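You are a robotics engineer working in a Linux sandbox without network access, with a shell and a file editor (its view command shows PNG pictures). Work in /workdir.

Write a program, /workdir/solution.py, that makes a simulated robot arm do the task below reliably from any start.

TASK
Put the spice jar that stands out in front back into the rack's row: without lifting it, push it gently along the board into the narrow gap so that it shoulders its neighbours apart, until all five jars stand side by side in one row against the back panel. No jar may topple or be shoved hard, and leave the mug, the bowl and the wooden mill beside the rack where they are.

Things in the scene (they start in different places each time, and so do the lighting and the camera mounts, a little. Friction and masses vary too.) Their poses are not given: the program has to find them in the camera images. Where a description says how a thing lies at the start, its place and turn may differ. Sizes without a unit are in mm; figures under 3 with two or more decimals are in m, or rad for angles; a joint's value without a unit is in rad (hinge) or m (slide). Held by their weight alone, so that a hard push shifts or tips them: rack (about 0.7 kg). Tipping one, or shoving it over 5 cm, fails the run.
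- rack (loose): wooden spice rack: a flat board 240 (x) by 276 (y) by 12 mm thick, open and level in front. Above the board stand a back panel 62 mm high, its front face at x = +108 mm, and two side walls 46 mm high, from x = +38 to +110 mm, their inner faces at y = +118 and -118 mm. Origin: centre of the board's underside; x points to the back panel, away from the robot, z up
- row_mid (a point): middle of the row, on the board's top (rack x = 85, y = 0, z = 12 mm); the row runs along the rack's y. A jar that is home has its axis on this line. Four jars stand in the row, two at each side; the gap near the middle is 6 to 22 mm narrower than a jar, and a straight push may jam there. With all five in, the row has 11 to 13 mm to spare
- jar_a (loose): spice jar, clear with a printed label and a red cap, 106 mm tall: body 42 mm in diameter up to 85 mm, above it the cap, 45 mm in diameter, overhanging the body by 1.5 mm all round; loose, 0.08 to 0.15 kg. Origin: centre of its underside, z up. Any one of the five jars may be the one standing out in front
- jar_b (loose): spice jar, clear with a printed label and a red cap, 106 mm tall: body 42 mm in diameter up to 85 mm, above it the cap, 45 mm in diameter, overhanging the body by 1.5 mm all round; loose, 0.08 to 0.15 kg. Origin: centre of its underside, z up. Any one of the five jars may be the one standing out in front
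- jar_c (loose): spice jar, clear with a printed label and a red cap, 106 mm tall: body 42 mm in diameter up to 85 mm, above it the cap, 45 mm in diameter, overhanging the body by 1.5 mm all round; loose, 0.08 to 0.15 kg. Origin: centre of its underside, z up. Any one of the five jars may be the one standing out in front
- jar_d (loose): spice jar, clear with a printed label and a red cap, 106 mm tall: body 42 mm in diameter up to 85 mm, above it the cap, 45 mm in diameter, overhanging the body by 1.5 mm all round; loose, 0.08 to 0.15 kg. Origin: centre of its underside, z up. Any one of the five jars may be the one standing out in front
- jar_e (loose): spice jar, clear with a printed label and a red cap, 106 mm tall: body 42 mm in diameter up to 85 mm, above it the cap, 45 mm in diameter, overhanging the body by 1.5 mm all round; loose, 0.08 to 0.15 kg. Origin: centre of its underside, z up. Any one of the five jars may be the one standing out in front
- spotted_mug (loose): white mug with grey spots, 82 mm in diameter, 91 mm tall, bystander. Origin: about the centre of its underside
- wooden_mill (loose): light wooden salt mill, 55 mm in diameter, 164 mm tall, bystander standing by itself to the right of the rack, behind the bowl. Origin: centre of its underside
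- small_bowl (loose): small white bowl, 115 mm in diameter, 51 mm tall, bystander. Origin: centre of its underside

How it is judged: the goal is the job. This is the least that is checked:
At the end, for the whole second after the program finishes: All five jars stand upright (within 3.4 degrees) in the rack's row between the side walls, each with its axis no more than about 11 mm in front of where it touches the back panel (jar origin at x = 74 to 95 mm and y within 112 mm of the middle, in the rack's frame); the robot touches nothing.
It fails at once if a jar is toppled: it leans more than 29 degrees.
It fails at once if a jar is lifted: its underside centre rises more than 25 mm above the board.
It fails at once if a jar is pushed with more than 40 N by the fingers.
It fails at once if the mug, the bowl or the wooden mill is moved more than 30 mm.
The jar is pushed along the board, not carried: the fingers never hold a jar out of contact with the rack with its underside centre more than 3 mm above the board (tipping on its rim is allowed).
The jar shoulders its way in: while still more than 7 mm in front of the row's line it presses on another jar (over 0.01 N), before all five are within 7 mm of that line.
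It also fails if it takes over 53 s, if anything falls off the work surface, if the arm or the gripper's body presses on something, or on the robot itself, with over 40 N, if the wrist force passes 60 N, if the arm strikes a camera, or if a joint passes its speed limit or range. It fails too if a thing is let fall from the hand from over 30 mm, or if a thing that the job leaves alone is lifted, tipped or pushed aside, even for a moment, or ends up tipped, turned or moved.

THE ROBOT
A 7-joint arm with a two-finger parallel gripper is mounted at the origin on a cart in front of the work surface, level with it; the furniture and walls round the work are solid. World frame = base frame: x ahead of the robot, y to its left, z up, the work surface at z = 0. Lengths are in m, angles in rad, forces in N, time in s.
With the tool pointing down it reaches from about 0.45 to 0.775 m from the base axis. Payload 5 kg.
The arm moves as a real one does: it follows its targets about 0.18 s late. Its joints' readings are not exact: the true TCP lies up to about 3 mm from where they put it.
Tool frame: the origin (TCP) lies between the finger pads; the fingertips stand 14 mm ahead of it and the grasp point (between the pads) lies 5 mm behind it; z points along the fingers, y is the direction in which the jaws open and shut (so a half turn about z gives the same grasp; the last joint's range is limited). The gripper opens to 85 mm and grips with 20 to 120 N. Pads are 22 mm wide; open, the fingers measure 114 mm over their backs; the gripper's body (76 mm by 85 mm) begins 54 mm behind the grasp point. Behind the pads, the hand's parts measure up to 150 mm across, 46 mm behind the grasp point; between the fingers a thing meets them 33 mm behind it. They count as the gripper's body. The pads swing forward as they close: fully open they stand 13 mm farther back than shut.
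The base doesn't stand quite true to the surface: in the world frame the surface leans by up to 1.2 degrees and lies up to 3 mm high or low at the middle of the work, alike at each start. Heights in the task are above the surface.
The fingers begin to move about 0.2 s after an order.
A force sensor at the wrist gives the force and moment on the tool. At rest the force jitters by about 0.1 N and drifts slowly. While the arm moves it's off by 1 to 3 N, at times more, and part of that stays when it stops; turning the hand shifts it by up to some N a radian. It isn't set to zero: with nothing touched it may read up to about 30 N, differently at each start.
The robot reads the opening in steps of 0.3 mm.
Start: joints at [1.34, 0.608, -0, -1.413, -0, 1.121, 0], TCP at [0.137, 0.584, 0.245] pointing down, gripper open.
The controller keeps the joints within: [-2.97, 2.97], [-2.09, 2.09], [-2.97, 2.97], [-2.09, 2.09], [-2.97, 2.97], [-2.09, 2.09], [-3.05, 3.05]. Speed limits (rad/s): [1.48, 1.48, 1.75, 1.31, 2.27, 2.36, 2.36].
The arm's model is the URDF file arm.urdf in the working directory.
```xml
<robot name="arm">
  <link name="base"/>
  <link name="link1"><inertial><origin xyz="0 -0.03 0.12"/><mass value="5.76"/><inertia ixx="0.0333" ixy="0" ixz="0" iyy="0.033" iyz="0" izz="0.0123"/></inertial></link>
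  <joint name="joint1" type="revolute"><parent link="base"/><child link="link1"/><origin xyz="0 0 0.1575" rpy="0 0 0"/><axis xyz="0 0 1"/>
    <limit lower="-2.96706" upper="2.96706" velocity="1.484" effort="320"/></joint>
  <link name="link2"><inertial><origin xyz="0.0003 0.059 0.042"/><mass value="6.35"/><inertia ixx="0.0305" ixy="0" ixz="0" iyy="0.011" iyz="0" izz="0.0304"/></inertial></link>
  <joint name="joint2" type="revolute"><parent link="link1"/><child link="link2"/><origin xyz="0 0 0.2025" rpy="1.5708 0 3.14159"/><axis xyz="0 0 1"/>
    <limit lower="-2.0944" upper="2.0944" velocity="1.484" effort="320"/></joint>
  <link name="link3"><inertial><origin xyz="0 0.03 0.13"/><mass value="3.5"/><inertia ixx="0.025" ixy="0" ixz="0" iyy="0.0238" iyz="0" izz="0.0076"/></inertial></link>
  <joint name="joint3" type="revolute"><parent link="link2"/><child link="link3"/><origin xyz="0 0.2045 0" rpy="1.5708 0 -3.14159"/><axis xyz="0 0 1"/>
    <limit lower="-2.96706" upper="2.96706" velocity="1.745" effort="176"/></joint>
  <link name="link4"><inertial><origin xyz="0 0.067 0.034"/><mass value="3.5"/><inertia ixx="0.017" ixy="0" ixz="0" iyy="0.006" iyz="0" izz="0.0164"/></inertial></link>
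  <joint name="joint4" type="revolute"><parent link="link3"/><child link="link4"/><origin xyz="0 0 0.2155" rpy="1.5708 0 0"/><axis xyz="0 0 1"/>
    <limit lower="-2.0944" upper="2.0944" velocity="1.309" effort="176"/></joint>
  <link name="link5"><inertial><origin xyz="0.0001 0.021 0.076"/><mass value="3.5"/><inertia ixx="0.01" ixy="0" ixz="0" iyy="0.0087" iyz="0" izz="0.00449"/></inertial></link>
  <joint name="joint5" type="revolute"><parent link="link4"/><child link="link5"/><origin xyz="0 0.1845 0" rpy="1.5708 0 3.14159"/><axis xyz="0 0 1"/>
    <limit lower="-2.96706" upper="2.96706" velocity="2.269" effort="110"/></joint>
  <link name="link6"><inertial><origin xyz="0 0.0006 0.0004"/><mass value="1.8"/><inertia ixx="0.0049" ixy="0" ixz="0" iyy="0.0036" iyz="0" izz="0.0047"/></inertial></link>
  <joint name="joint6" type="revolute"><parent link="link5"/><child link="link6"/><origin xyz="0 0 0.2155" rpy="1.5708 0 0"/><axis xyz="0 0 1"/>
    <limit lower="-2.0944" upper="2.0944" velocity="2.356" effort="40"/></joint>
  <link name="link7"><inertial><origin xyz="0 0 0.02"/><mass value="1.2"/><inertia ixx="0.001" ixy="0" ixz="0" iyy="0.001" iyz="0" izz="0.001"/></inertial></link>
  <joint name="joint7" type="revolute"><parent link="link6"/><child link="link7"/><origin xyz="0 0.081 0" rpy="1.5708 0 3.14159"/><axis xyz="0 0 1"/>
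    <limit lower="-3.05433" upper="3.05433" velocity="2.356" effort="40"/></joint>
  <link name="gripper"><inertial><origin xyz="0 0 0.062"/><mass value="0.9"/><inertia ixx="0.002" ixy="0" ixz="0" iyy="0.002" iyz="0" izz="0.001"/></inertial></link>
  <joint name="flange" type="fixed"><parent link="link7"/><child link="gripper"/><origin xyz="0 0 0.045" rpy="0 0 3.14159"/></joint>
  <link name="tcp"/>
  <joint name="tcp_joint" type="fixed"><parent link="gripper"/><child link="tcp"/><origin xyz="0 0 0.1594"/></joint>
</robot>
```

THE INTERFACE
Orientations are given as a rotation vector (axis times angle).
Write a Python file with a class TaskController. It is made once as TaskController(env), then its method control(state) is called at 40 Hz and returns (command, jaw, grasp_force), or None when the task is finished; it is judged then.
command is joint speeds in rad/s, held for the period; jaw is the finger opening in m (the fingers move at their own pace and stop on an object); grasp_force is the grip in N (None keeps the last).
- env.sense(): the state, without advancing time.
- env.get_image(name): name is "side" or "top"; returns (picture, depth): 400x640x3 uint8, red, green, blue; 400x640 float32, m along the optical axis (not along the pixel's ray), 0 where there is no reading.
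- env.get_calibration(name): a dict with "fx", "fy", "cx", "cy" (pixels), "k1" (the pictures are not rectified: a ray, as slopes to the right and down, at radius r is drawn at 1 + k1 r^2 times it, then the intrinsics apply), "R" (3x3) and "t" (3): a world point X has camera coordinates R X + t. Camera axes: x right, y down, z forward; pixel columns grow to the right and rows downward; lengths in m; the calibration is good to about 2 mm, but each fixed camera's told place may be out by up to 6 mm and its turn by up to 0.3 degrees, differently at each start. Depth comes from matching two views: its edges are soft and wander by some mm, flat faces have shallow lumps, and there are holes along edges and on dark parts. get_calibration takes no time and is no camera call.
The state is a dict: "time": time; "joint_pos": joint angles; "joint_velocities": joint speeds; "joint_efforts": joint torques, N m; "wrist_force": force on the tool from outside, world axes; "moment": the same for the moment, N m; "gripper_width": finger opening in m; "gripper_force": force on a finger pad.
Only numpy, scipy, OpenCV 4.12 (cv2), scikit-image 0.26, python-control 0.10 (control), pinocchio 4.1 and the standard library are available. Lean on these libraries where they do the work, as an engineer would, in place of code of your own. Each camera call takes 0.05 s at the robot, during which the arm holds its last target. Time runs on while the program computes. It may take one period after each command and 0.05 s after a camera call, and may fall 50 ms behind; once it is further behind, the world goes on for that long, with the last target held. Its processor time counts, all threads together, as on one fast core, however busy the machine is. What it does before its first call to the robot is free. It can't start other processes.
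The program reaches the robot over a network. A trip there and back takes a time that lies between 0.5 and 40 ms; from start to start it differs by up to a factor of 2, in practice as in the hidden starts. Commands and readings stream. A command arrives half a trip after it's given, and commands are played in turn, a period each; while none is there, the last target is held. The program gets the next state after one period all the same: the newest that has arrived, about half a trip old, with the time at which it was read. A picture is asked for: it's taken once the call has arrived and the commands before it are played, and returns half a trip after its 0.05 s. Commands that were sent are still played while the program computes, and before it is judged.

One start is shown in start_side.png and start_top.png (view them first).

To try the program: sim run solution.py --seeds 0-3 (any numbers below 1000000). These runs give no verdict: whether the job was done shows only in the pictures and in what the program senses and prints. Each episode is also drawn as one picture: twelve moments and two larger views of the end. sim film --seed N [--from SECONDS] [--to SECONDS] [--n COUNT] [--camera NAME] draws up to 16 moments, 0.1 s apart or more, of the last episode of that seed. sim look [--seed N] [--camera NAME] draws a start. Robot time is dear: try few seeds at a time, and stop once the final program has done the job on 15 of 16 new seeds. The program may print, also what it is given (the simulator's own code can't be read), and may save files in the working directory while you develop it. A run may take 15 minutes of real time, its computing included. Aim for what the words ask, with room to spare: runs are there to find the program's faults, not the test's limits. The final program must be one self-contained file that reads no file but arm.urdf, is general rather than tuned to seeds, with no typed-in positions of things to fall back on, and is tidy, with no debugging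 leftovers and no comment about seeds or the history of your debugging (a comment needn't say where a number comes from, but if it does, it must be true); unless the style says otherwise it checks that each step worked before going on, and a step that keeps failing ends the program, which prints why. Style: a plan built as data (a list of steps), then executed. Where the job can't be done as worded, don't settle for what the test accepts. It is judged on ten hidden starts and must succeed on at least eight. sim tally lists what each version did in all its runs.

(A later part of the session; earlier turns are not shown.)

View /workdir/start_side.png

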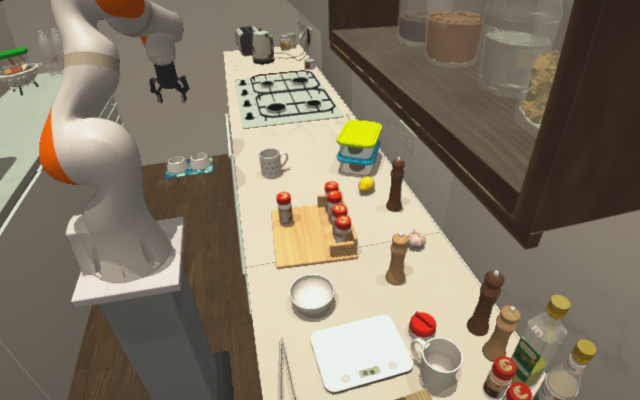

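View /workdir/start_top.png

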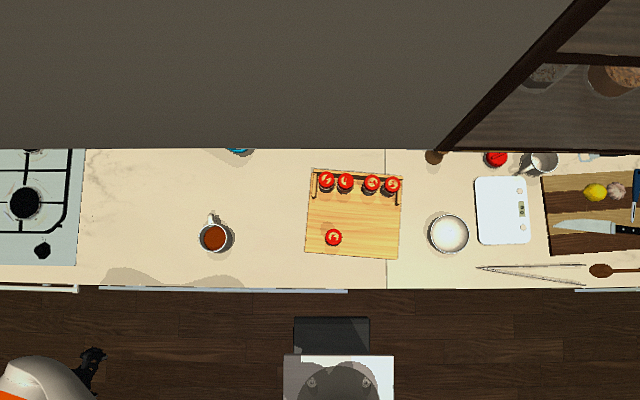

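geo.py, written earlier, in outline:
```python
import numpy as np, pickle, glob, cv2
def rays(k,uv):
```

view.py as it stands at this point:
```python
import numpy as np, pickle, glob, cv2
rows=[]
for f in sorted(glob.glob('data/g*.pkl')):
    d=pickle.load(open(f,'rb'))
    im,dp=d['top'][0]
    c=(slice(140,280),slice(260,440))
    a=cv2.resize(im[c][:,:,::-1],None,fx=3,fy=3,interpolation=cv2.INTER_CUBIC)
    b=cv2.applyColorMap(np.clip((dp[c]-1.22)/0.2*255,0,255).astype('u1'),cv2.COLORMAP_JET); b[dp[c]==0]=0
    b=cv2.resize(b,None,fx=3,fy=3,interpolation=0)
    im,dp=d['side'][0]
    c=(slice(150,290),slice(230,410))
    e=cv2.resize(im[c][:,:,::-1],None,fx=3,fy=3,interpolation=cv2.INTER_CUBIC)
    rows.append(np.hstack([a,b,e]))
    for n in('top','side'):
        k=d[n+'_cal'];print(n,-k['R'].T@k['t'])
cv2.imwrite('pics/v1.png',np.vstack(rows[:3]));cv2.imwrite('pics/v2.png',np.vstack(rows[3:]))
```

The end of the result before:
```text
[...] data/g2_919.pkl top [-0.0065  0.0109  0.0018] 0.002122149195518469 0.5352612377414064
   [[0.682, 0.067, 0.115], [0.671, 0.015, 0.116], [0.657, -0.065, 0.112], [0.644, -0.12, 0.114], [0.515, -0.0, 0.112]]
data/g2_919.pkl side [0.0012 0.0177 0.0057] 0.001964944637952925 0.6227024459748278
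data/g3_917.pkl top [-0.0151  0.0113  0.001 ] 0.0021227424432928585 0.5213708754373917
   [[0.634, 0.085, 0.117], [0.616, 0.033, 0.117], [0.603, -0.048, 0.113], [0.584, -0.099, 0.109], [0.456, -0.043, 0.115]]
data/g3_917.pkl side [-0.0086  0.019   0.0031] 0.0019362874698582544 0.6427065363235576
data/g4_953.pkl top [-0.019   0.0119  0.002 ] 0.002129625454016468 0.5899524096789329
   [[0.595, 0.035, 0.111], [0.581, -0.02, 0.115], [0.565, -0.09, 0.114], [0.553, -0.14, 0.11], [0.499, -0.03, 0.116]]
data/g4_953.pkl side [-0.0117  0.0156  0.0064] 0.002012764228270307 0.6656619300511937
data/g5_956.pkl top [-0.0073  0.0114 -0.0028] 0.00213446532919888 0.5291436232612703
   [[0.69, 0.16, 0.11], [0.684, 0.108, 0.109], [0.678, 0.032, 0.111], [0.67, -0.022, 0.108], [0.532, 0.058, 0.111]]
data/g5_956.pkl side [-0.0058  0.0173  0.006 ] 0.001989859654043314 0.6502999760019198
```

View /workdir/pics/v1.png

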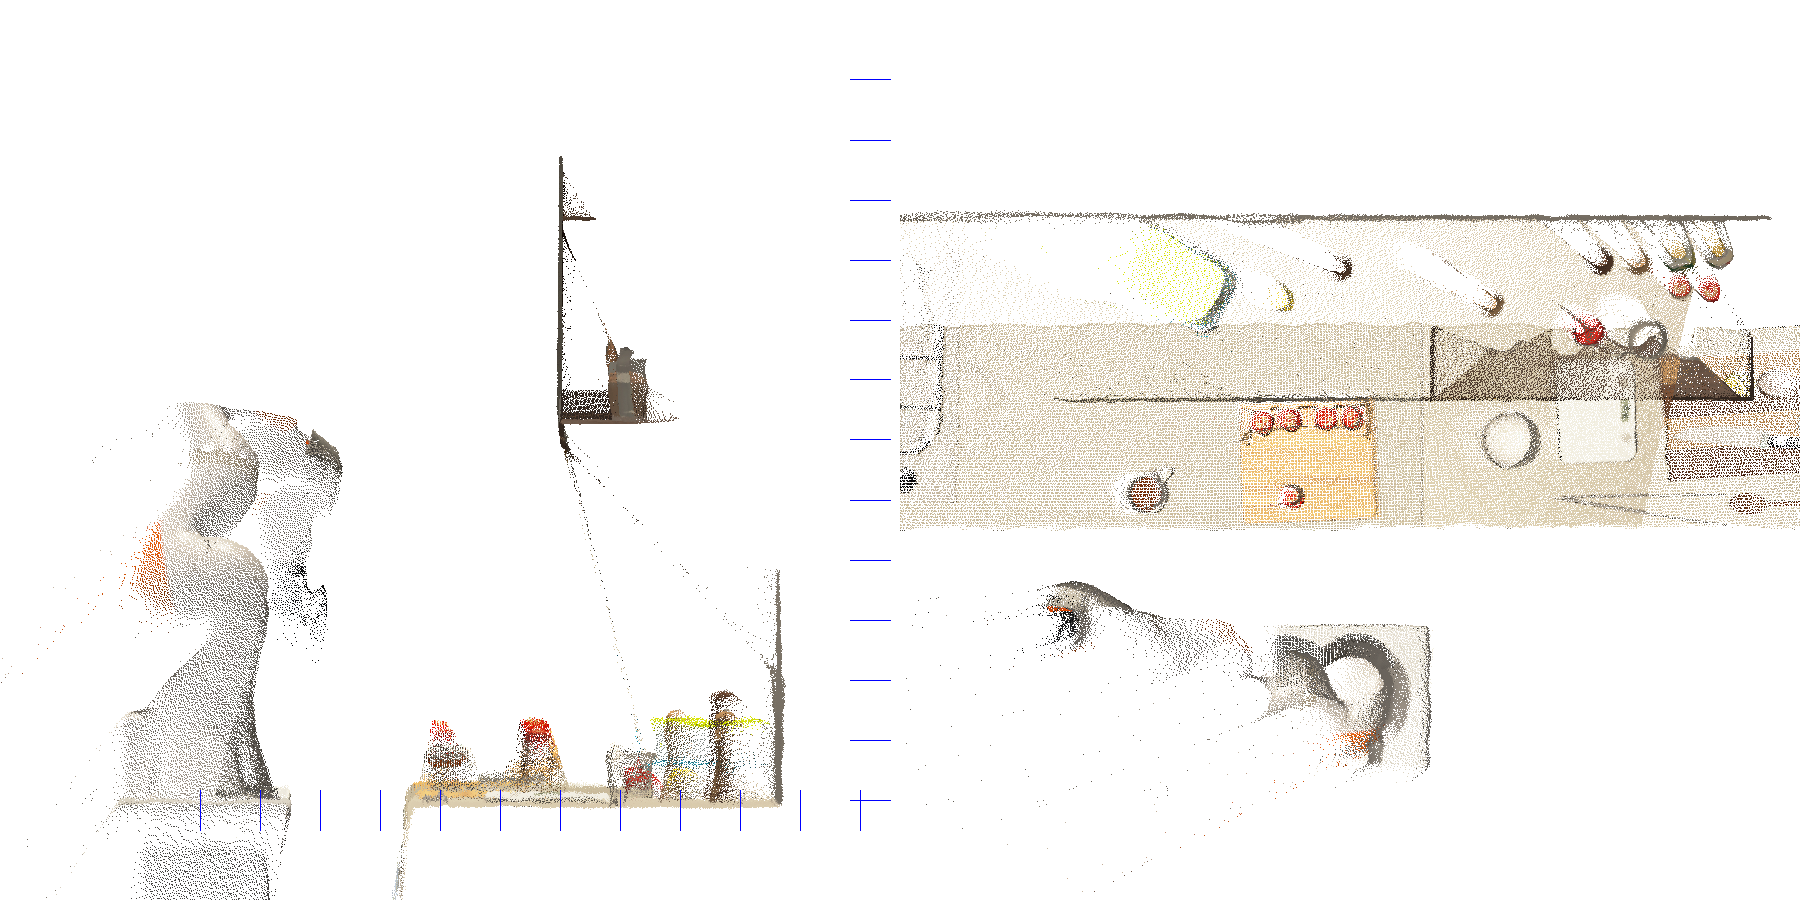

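```bash
cd /workdir; time sim look --seed 10 --camera top; sim look --seed 10 --camera foo; sim look --seed 10; ls -la pics; sim tally
```

```text
picture: /workdir/pics/look_1.png
picture: /workdir/pics/look_3.png
total 3400
drwxr-xr-x 2 agent agent    4096 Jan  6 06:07 .
drwxr-xr-x 4 agent agent    4096 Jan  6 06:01 ..
-rw-r--r-- 1 agent agent  413540 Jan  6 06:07 look_1.png
-rw-r--r-- 1 agent agent  289449 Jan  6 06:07 look_3.png
-rw-r--r-- 1 agent agent  796174 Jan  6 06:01 v1.png
-rw-r--r-- 1 agent agent 1967107 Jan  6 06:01 v2.png
version 1, grab.py: 6 runs, on seeds 0-5; peak wrist force 0 N, highest fall 0 mm, largest shift of a thing to be left alone 0 mm
The program as it stands hasn't run.

real	0m10.389s
user	0m0.048s
sys	0m0.009s
refused: cameras: side, top
```

```bash
cd /workdir; mkdir -p looks; for s in $(seq 11 40); do f=$(sim look --seed $s --camera top | cut -d' ' -f2); mv $f looks/$s.png; done; cat > m.py <<'E'
import cv2,numpy as np
ims=[cv2.putText(cv2.imread(f'looks/{s}.png')[130:310,170:490].copy(),str(s),(5,20),0,.6,(255,255,0),2) for s in range(11,41)]
cv2.imwrite('pics/v1.png',np.vstack([np.hstack(ims[i:i+5]) for i in range(0,30,5)]))
E
python m.py
```

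View /workdir/pics/v1.png

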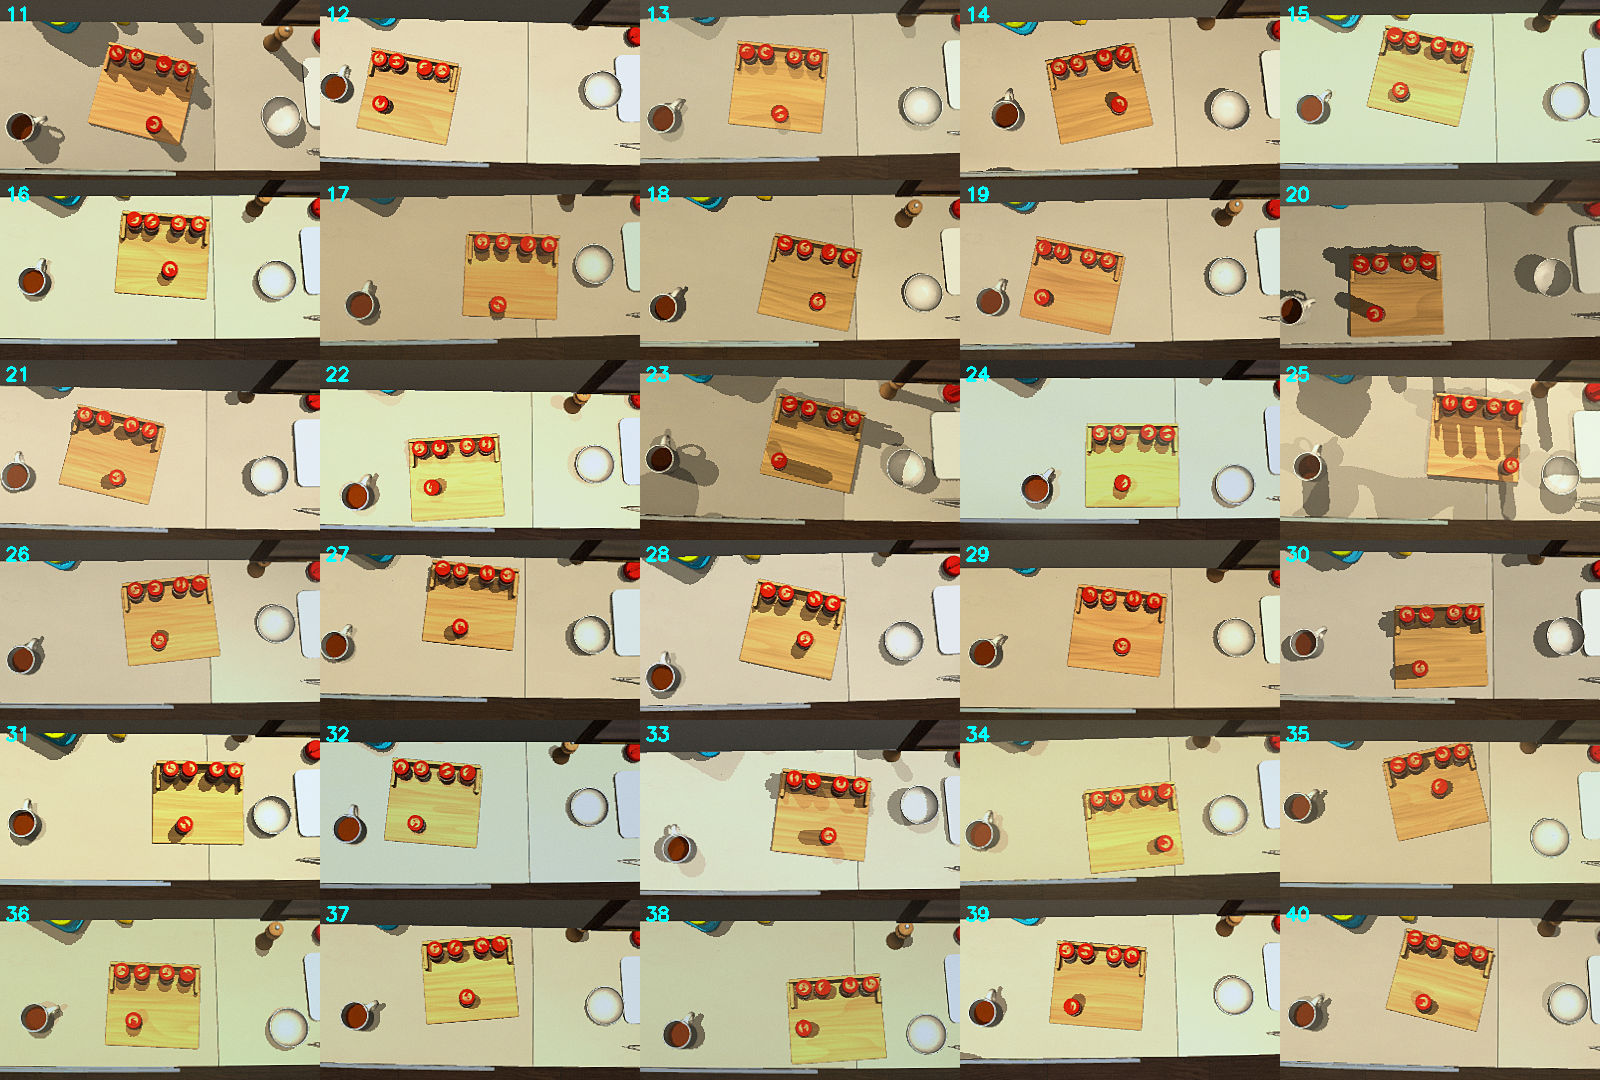

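```bash
cd /workdir; cat > photo.py <<'E'
import numpy as np, pickle, pinocchio as pin
m=pin.buildModelFromUrdf('arm.urdf');D=m.createData();F=m.getFrameId('tcp')
def fk(q):
    pin.framesForwardKinematics(m,D,q);return D.oMf[F].copy()
def ik(R,p,q):
    q=q.copy()
    for i in range(300):
        T=fk(q);e=np.r_[p-T.translation,pin.log3(R@T.rotation.T)]
        J=pin.computeFrameJacobian(m,D,q,F,pin.LOCAL_WORLD_ALIGNED)
        q=np.clip(q+0.3*J.T@np.linalg.solve(J@J.T+1e-3*np.eye(6),e),m.lowerPositionLimit+.05,m.upperPositionLimit-.05)
    return q,np.linalg.norm(e)
R1=np.array([[0,0,1.],[1,0,0],[0,1,0]]).T
qa,e=ik(R1,np.array([.38,.1,.95]),np.array([-.6,.2,0,-1.,1.57,1.57,0]))
if __name__=='__main__':
    print(qa,e)
    q0=np.array([1.34,.608,0,-1.413,0,1.121,0])
    for s in np.linspace(0,1,11):
        T=fk(q0+s*(qa-q0));print(T.translation.round(2),D.oMi[6].translation.round(2))
class TaskController:
    def __init__(s,env): s.env=env;s.g=None
    def control(s,st):
        s.st=st
        if s.g is None: s.q=st['joint_pos'].copy();s.g=s.run()
        return next(s.g,None)
    def mv(s,q,T,w):
        q0=s.q.copy();n=int(T*40)
        for i in range(1,n+21):
            u=min(i/n,1);qn=q0+(q-q0)*(3*u*u-2*u**3);v=(qn-s.q)*40;s.q=qn
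            s.log.append((s.st['time'],qn,s.st['joint_pos'],s.st['wrist_force']))
            yield v,w,20
    def run(s):
        s.log=[];out=[]
        qm=s.q.copy();qm[1]=0.1;qm[3]=-1.0
        yield from s.mv(qm,1.2,.028)
        yield from s.mv(qa,3,.028)
        for dq,w in((0,.028),(1.5708,.028)):
            q=qa.copy();q[6]+=dq*(-np.sign(qa[6]))
            yield from s.mv(q,1.3 if dq else .2,w)
            T=fk(s.st['joint_pos']);out.append((s.env.get_image('top'),T.homogeneous,s.st['gripper_width']))
            print(s.st['joint_pos']-q,s.st['gripper_width'])
        pickle.dump((out,s.env.get_calibration('top'),s.log),open('/workdir/photo.pkl','wb'))
E
python photo.py
```

```text
[-0.54920903  0.15146669  0.12239552 -0.96807469  1.75177017  1.96145522
 -1.07851713] 2.456976718604499e-16
[0.14 0.58 0.25] [0.14 0.58 0.53]
[0.2  0.57 0.29] [0.24 0.55 0.57]
[0.25 0.55 0.35] [0.33 0.49 0.62]
[0.31 0.53 0.42] [0.41 0.42 0.66]
[0.37 0.49 0.49] [0.47 0.33 0.71]
[0.41 0.44 0.57] [0.5  0.23 0.75]
[0.45 0.38 0.66] [0.52 0.14 0.79]
[0.46 0.3  0.74] [0.51 0.04 0.83]
[0.46 0.23 0.82] [ 0.48 -0.05  0.88]
[0.43 0.16 0.89] [ 0.44 -0.13  0.91]
[0.38 0.1  0.95] [ 0.38 -0.19  0.95]
```

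```bash
cd /workdir; sed -i 's/\[.38,.1,.95\]/[.33,.1,.95]/; s/q0=np.array(\[1.34,.608,0,-1.413,0,1.121,0\])/q0=np.array([1.34,.1,0,-1.,0,1.121,0])/' photo.py; python photo.py && sim run photo.py --seeds 0; cat > pv.py <<'E'
import pickle,numpy as np,cv2
from geo import rays
out,k,log=pickle.load(open('photo.pkl','rb'))
K=np.array([[k['fx'],0,k['cx']],[0,k['fy'],k['cy']],[0,0,1]])
ims=[]
for j,((im,dp),T,w) in enumerate(out):
    a,z=np.meshgrid(np.arange(-90,90,.25),np.arange(30,-200,-.25))
    P=np.stack([a*(j==1),a*(j==0),z],-1).reshape(-1,3)/1e3@T[:3,:3].T+T[:3,3]
    print(T.round(3))
    uv=cv2.projectPoints(P,cv2.Rodrigues(k['R'])[0],k['t'],K,np.array([k['k1'],0,0,0]))[0].reshape(*a.shape,2).astype('f4')
    o=cv2.remap(im[...,::-1],uv[...,0],uv[...,1],cv2.INTER_CUBIC);o=((o/255.)**.5*255).astype('u1')
    for x in range(0,720,40): 
        for y in range(0,920,40): cv2.circle(o,(x,y),1,(0,0,255) if x==360 or y==120 else (0,255,0),-1)
    ims.append(o)
cv2.imwrite('pics/v1.png',np.hstack(ims))
f=np.array([l[3] for l in log]);print(f[::10].round(1))
E
python pv.py
```

View /workdir/pics/v1.png

```text
[-0.59936249  0.0396739   0.09332692 -1.09141312  1.79940919  2.02640418
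 -1.07673817] 3.565194285854788e-16
[0.14 0.61 0.79] [0.09 0.39 0.96]
[0.2  0.57 0.77] [0.16 0.36 0.96]
[0.25 0.53 0.76] [0.22 0.33 0.96]
[0.28 0.49 0.76] [0.28 0.28 0.96]
[0.31 0.44 0.78] [0.32 0.22 0.96]
[0.34 0.39 0.8 ] [0.36 0.16 0.95]
[0.35 0.34 0.82] [0.38 0.09 0.95]
[0.36 0.28 0.85] [0.38 0.02 0.95]
[0.36 0.22 0.89] [ 0.38 -0.05  0.95]
[0.35 0.16 0.92] [ 0.36 -0.12  0.95]
[0.33 0.1  0.95] [ 0.33 -0.19  0.95]
seed 0: ran (9.13 s)
  peaks (forces smoothed over 0.04 s; joint_speed as a share of its limit): {'wrist_N': 3.47, 'joint_speed': 0.74}
  printed:
    [ 2.41569621e-06  8.60919922e-07 -1.66505170e-06 -9.92324413e-07
      2.92379459e-06  6.39341455e-06 -2.94954195e-06] 0.028078
    [ 1.21153634e-06  3.81751295e-07 -1.94908499e-06 -2.32834119e-06
      6.93658484e-08  3.23035686e-06 -6.03501383e-04] 0.028078
seed 0 drawn, picture: /workdir/pics/film_7_0.png
1 run
[[-0.    1.   -0.    0.33]
 [-0.    0.    1.    0.1 ]
 [ 1.    0.    0.    0.95]
 [ 0.    0.    0.    1.  ]]
[[ 1.     0.001 -0.     0.33 ]
 [ 0.    -0.     1.     0.1  ]
 [ 0.001 -1.    -0.     0.95 ]
 [ 0.     0.     0.     1.   ]]
[[  3.1   6.1 -10.2]
 [  3.4   5.9 -12.9]
 [  3.1   6.9 -10.2]
 [  0.4   5.3  -5.9]
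 [  3.3   5.5  -4.4]
 [  1.8   2.4  -0.8]
 [  2.5   3.8  -3.5]
 [  2.8   3.9  -3.9]
 [  1.9   3.9  -3.4]
 [  2.6   4.3  -3.1]
 [  2.4   4.4  -4.5]
 [  4.5   5.7  -5.8]
 [  3.6   2.6  -4. ]
 [  5.1   3.5  -4. ]
 [  5.9   3.5  -4.9]
 [  4.8   1.9  -3.2]
 [  2.8   1.3  -2.5]
 [  2.9  -1.4  -1. ]
 [  1.9  -1.   -2.1]
 [  0.7  -2.2  -1. ]
 [  1.3  -0.9  -1.6]
 [  1.1  -1.1  -1.7]
 [  1.1  -0.8  -1.9]
 [  1.2  -0.9  -1.8]
 [  1.2  -0.7  -1.5]
 [  1.4  -1.4  -1.2]
 [  3.4  -1.8  -2.4]
 [  7.5  -1.3  -4.1]
 [  8.7  -1.   -6. ]
 [  9.8  -0.6  -8.5]
 [  9.7  -0.7  -9.1]]
```

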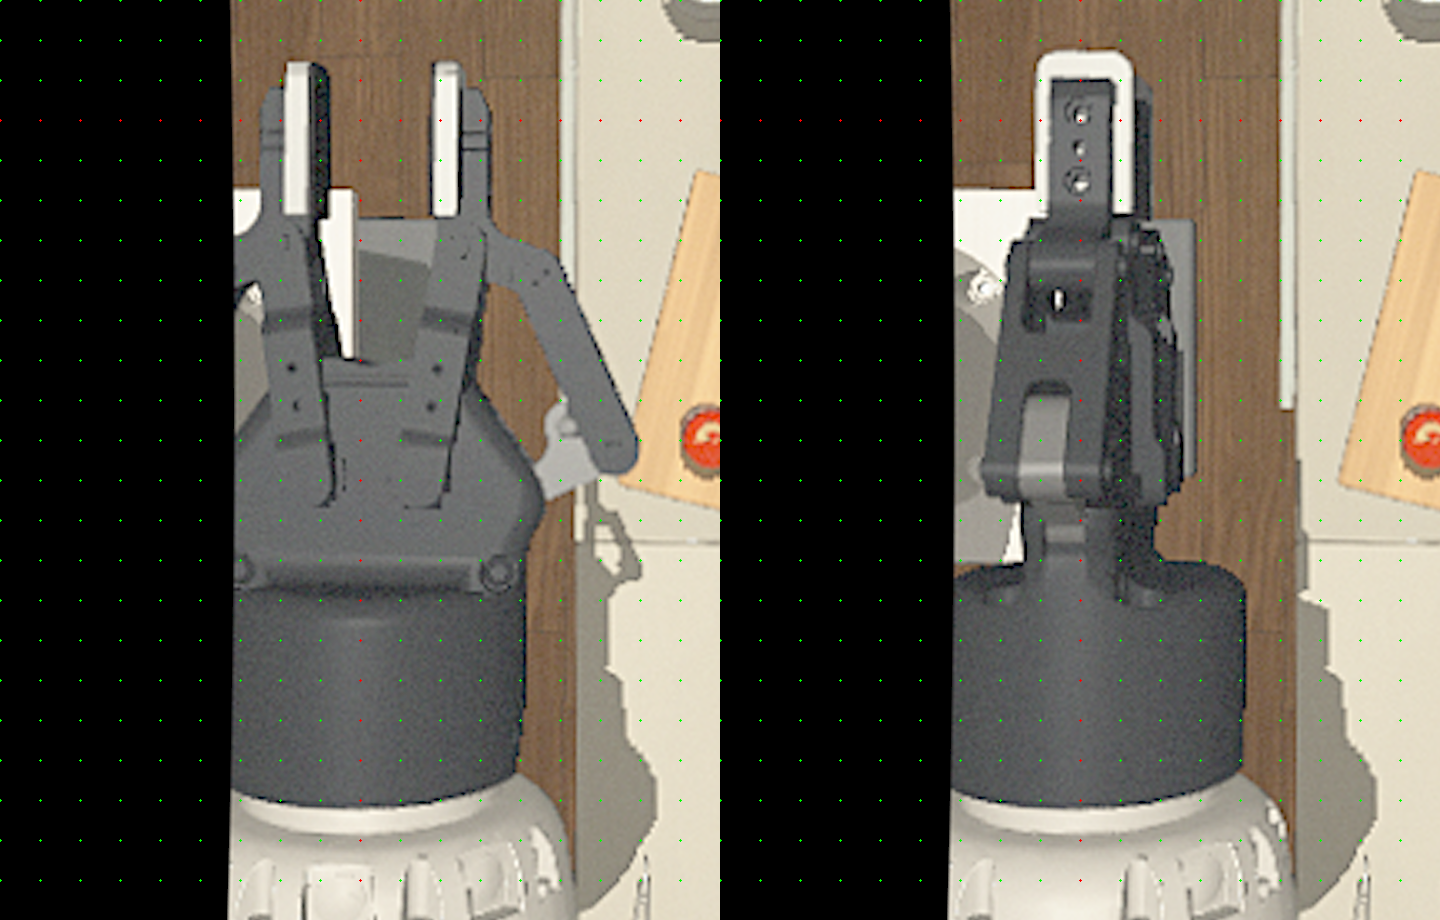

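```bash
cd /workdir; cat > part_vision.py <<'E'
"""Push the stray spice jar back into the rack's row.

The jar is never gripped. The hand leans back, opens a little and pushes it low
down, nested between the two fingertips. The top camera finds the caps and the
board, and checks every step. Lengths are in m, angles in rad, forces in N.
"""
from dataclasses import dataclass, replace
from itertools import combinations

import cv2
import numpy as np
import pinocchio as pin
from scipy.interpolate import CubicSpline
from scipy.ndimage import gaussian_filter1d, map_coordinates, maximum_filter
from scipy.optimize import least_squares
from scipy.spatial.transform import Rotation
from skimage.feature import peak_local_max

# Rack and jars, in the rack's frame
BOARD_HALF = np.array([0.120, 0.138])
BOARD_TOP = 0.012
ROW_X = 0.085
PANEL_X = 0.108
JAR_RADIUS = 0.021
CAP_RADIUS = 0.0225
CAP_MID = 0.096
JAR_HEIGHT = 0.106

# The part of the counter that is searched, as a grid
AREA_LOW, AREA_HIGH, CELL = np.array([0.30, -0.42]), np.array([0.80, 0.50]), 0.002


class Failure(Exception):
    """A step did not do its job."""


def unit(angle):
    return np.stack([np.cos(angle), np.sin(angle)], axis=-1)


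def bearing(vector):
    return np.arctan2(vector[1], vector[0])


# ---------------------------------------------------------------- perception

@dataclass(frozen=True)
class Rack:
    origin: np.ndarray
    yaw: float

    @property
    def axes(self):
        return np.array([unit(self.yaw), unit(self.yaw + np.pi / 2)])

    def to_world(self, points):
        return self.origin + np.asarray(points) @ self.axes

    def to_rack(self, points):
        return (np.asarray(points) - self.origin) @ self.axes.T


class Camera:
    def __init__(self, env, name):
        cal = env.get_calibration(name)
        self.R, self.t = np.array(cal["R"]), np.array(cal["t"])
        self.focal, self.centre = np.array([cal["fx"], cal["fy"]]), np.array([cal["cx"], cal["cy"]])
        self.k1 = cal["k1"]
        matrix = np.array([[cal["fx"], 0, cal["cx"]], [0, cal["fy"], cal["cy"]], [0, 0, 1]])
        pixels = np.dstack(np.meshgrid(np.arange(640.0), np.arange(400.0))).reshape(-1, 1, 2)
        slopes = cv2.undistortPoints(pixels, matrix, np.array([self.k1, 0, 0, 0]))
        self.rays = np.c_[slopes[:, 0], np.ones(len(slopes))]

    def cloud(self, depth):
        """World points of a depth picture that lie over the searched area."""
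        points = (self.rays * depth.reshape(-1, 1) - self.t) @ self.R
        inside = np.all((points[:, :2] > AREA_LOW) & (points[:, :2] < AREA_HIGH), axis=1)
        return points[inside & (depth.ravel() > 0)]

    def project(self, points):
        local = points @ self.R.T + self.t
        slopes = local[..., :2] / local[..., 2:]
        slopes = slopes * (1 + self.k1 * np.sum(slopes ** 2, axis=-1, keepdims=True))
        return (slopes * self.focal + self.centre).astype(np.float32)


def plane_height(plane, xy):
    return xy @ plane[:2] + plane[2]


def fit_counter(cloud):
    """The plane z = a x + b y + c of the counter, ignoring what stands on it."""
    points = cloud[np.abs(cloud[:, 2]) < 0.03][::3]
    design = np.c_[points[:, :2], np.ones(len(points))]
    keep = np.ones(len(points), bool)
    for band in (0.010, 0.006, 0.004, 0.004, 0.004, 0.004):
        plane = np.linalg.lstsq(design[keep], points[keep, 2], rcond=None)[0]
        keep = np.abs(design @ plane - points[:, 2]) < band
    return plane


class Scene:
    """What the top camera knows: `rack`, the `stray` jar and the four of the `row`."""

    def __init__(self, env, top, side):
        self.env, self.top = env, top
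        picture, depth = env.get_image("top")
        cloud = top.cloud(depth)
        self.plane = fit_counter(cloud)
        self.counter = (self.plane + fit_counter(side.cloud(env.get_image("side")[1]))) / 2
        grid = np.stack(np.meshgrid(*(np.arange(lo, hi, CELL) for lo, hi in zip(AREA_LOW, AREA_HIGH)),
                                    indexing="ij"), axis=-1)
        self.cap_pixels = self.pixels(grid, BOARD_TOP + CAP_MID)
        self.identify(self.find_caps(picture))
        self.rack = self.fit_rack(picture, self.fit_rack(picture, self.rack, 0.020), 0.008)
        self.obstacles = self.map_obstacles(cloud)

    def pixels(self, xy, height):
        return self.top.project(np.dstack([xy, plane_height(self.plane, xy) + height]))

    def find_caps(self, picture):
        """Centres of the red discs of a cap's size, at a cap's height."""
        view = cv2.remap(picture, self.cap_pixels, None, cv2.INTER_LINEAR).astype(np.float32)
        red = np.maximum(view[..., 0] - 1.5 * view[..., 1], 0)
        red = np.minimum(red / max(0.6 * np.percentile(red, 99.7), 1), 1).astype(np.float32)
        offsets = np.arange(-16, 17) * CELL
        outside = (np.hypot(*np.meshgrid(offsets, offsets)) - CAP_RADIUS) / 0.0025
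        rim = -outside * np.exp(-outside ** 2 / 2)
        score = cv2.filter2D(red, -1, rim / rim[rim > 0].sum())
        caps = []
        for i, j in peak_local_max(score, min_distance=12, threshold_abs=0.35, exclude_border=1):
            cuts = score[i - 1:i + 2, j], score[i, j - 1:j + 2]
            shift = [(a - c) / (2 * (a - 2 * b + c)) for a, b, c in cuts]
            caps.append(AREA_LOW + (np.array([i, j]) + shift) * CELL)
        return np.reshape(caps, (-1, 2))

    def identify(self, caps):
        """Pick out four caps in a row, and a fifth on the board in front of them."""
        for chosen in combinations(range(len(caps)), 4):
            row = caps[list(chosen)]
            row = row[np.argsort(row[:, 1])]
            yaw = -np.arctan(np.polyfit(row[:, 1], row[:, 0], 1)[0])
            rack = Rack((row[0] + row[-1]) / 2 - ROW_X * unit(yaw), yaw)
            local = rack.to_rack(row)
            if np.ptp(local[:, 0]) > 0.010 or not 0.15 < np.ptp(local[:, 1]) < 0.21:
                continue
            for cap in np.delete(caps, chosen, axis=0):
                if np.all(np.abs(rack.to_rack(cap)) < BOARD_HALF):
                    self.rack, self.row, self.stray = rack, row, cap
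                    return
        raise Failure(f"no row of four jars with one in front among the {len(caps)} caps seen")

    def fit_rack(self, picture, guess, search):
        """Fit the board's front and side edges to where the wood's colour ends."""
        along = np.linspace(-0.9, 0.9, 30)[:, None]
        normals = np.repeat([[-1.0, 0], [0, 1], [0, -1]], len(along), axis=0)
        edge = BOARD_HALF * (normals + np.tile(along, (3, 1)) * np.abs(normals[:, ::-1]))
        steps = np.arange(-search, search, 0.0005)
        lines = guess.to_world(edge[:, None] + steps[:, None] * normals[:, None])
        colour = cv2.remap(picture, self.pixels(lines, BOARD_TOP), None, cv2.INTER_LINEAR).astype(float)
        wood = 1 - 3 * colour[..., 2] / (colour.sum(axis=-1) + 30)
        fall = -gaussian_filter1d(wood, 3, axis=1, order=1, mode="nearest")
        seen = fall.max(axis=1) > 0.006
        if seen.reshape(3, -1).sum(axis=1).min() < 5:
            raise Failure("cannot see the board's edges")
        found = lines[np.arange(len(lines)), fall.argmax(axis=1)]

        def misfit(pose):
            return np.sum((Rack(pose[:2], pose[2]).to_rack(found) - edge) * normals, axis=1)[seen]

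        pose = least_squares(misfit, [*guess.origin, guess.yaw], loss="soft_l1", f_scale=0.0005).x
        return Rack(pose[:2], pose[2])

    def map_obstacles(self, cloud):
        """Heights over the counter of all but the stray jar, grown by a safety margin."""
        height = cloud[:, 2] - plane_height(self.plane, cloud[:, :2])
        keep = (height > 0.025) & (height < 0.3) & (np.linalg.norm(cloud[:, :2] - self.stray, axis=1) > 0.045)
        heights = np.zeros(self.cap_pixels.shape[:2])
        np.maximum.at(heights, tuple(((cloud[keep, :2] - AREA_LOW) / CELL).astype(int).T), height[keep] + 0.012)
        return maximum_filter(heights, size=9)

    def clear(self, points):
        """Whether all these world points are above the obstacles."""
        floor = map_coordinates(self.obstacles, ((points[:, :2] - AREA_LOW) / CELL).T, order=0)
        return np.all(points[:, 2] - plane_height(self.counter, points[:, :2]) > floor)

    def update(self, expected_stray):
        """Find the rack and all five jars again in a new picture."""
        picture = self.env.get_image("top")[0]
        caps = self.find_caps(picture)
        expected = np.vstack([self.row, expected_stray])
        distance = np.linalg.norm(expected[:, None] - caps, axis=2)
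        if len(caps) < 5 or len(set(distance.argmin(axis=1))) < 5 or distance.min(axis=1).max() > 0.045:
            raise Failure("cannot see all five jars")
        *row, self.stray = caps[distance.argmin(axis=1)]
        self.row = np.array(row)
        self.rack = self.fit_rack(picture, self.rack, 0.012)
E
cat > tv.py <<'E'
import pickle,glob,time,numpy as np,cv2
from part_vision import *
np.set_printoptions(precision=1,suppress=True,linewidth=200)
class Env:
    def __init__(s,d): s.d=d;s.i=0
    def get_calibration(s,n): return s.d[n+'_cal']
    def get_image(s,n): s.i+=1;return s.d[n][s.i%4]
ims=[]
for f in sorted(glob.glob('data/g*.pkl')):
    e=Env(pickle.load(open(f,'rb')));t,sd=Camera(e,'top'),Camera(e,'side');t0=time.time();S=Scene(e,t,sd);t1=time.time()
    print(f,S.rack.origin*1e3,np.degrees(S.rack.yaw).round(2),S.rack.to_rack(S.row).T.ravel()*1e3,S.rack.to_rack(S.stray)*1e3,round(t1-t0,3))
    S.update(S.stray);print('   ',S.rack.origin*1e3,np.degrees(S.rack.yaw).round(2),S.rack.to_rack(S.row).T.ravel()*1e3,S.rack.to_rack(S.stray)*1e3,round(time.time()-t1,3))
    v=cv2.remap(e.d['top'][0][0],S.cap_pixels,None,1)[...,::-1]
    ims.append(np.hstack([v,cv2.applyColorMap(np.clip(S.obstacles*1500,0,255).astype('u1'),2)])[::-1,::-1])
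cv2.imwrite('pics/v1.png',np.hstack([np.vstack(ims[:3]),np.vstack(ims[3:])]))
E
python tv.py
```

View /workdir/pics/v1.png

```text
data/g0_922.pkl [477.3  81.2] 2.39 [ 82.7  83.2  84.2  81.7 -91.9 -37.6  34.3  91.3] [-71.4  34.6] 0.227
    [477.3  81.3] 2.35 [ 82.8  83.2  84.2  81.6 -91.8 -37.6  34.3  91.3] [-71.5  34.5] 0.051
data/g1_918.pkl [575.1 176.4] 12.85 [ 83.2  83.8  84.5  83.7 -93.9 -37.2  32.9  90.3] [-47.6 -34.2] 0.146
    [575.2 176.4] 12.87 [ 83.1  83.7  84.5  83.7 -93.9 -37.3  32.9  90.3] [-47.7 -34.2] 0.036
data/g2_919.pkl [580.   -8.3] -11.66 [ 87.2  85.3  84.9  86.5 -92.7 -37.9  38.8  92.7] [-61.4   0.2] 0.116
    [580.   -8.3] -11.68 [ 87.2  85.3  84.9  86.5 -92.7 -37.8  38.8  92.7] [-61.4   0.2] 0.041
data/g3_917.pkl [528.6  15.5] -14.08 [ 86.6  86.7  85.5  86.8 -93.7 -42.9  40.7  93.3] [-57. -75.] 0.124
    [528.7  15.5] -14.07 [ 86.5  86.6  85.5  86.7 -93.7 -42.9  40.7  93.3] [-57.1 -75. ] 0.041
data/g4_953.pkl [492.5 -36.8] -12.24 [ 85.6  83.9  85.2  84.4 -91.7 -37.1  36.7  90.2] [6.9 3.8] 0.185
    [492.4 -36.7] -12.24 [ 85.7  83.9  85.3  84.4 -91.7 -37.1  36.7  90.2] [7.  3.7] 0.045
data/g5_956.pkl [596.2  76.9] -6.33 [ 85.3  85.6  83.8  83.8 -93.1 -35.   41.3  91.5] [-57.1 -23.4] 0.114
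    [596.2  76.9] -6.34 [ 85.3  85.6  83.8  83.8 -93.1 -35.   41.4  91.5] [-57.1 -23.4] 0.044
```

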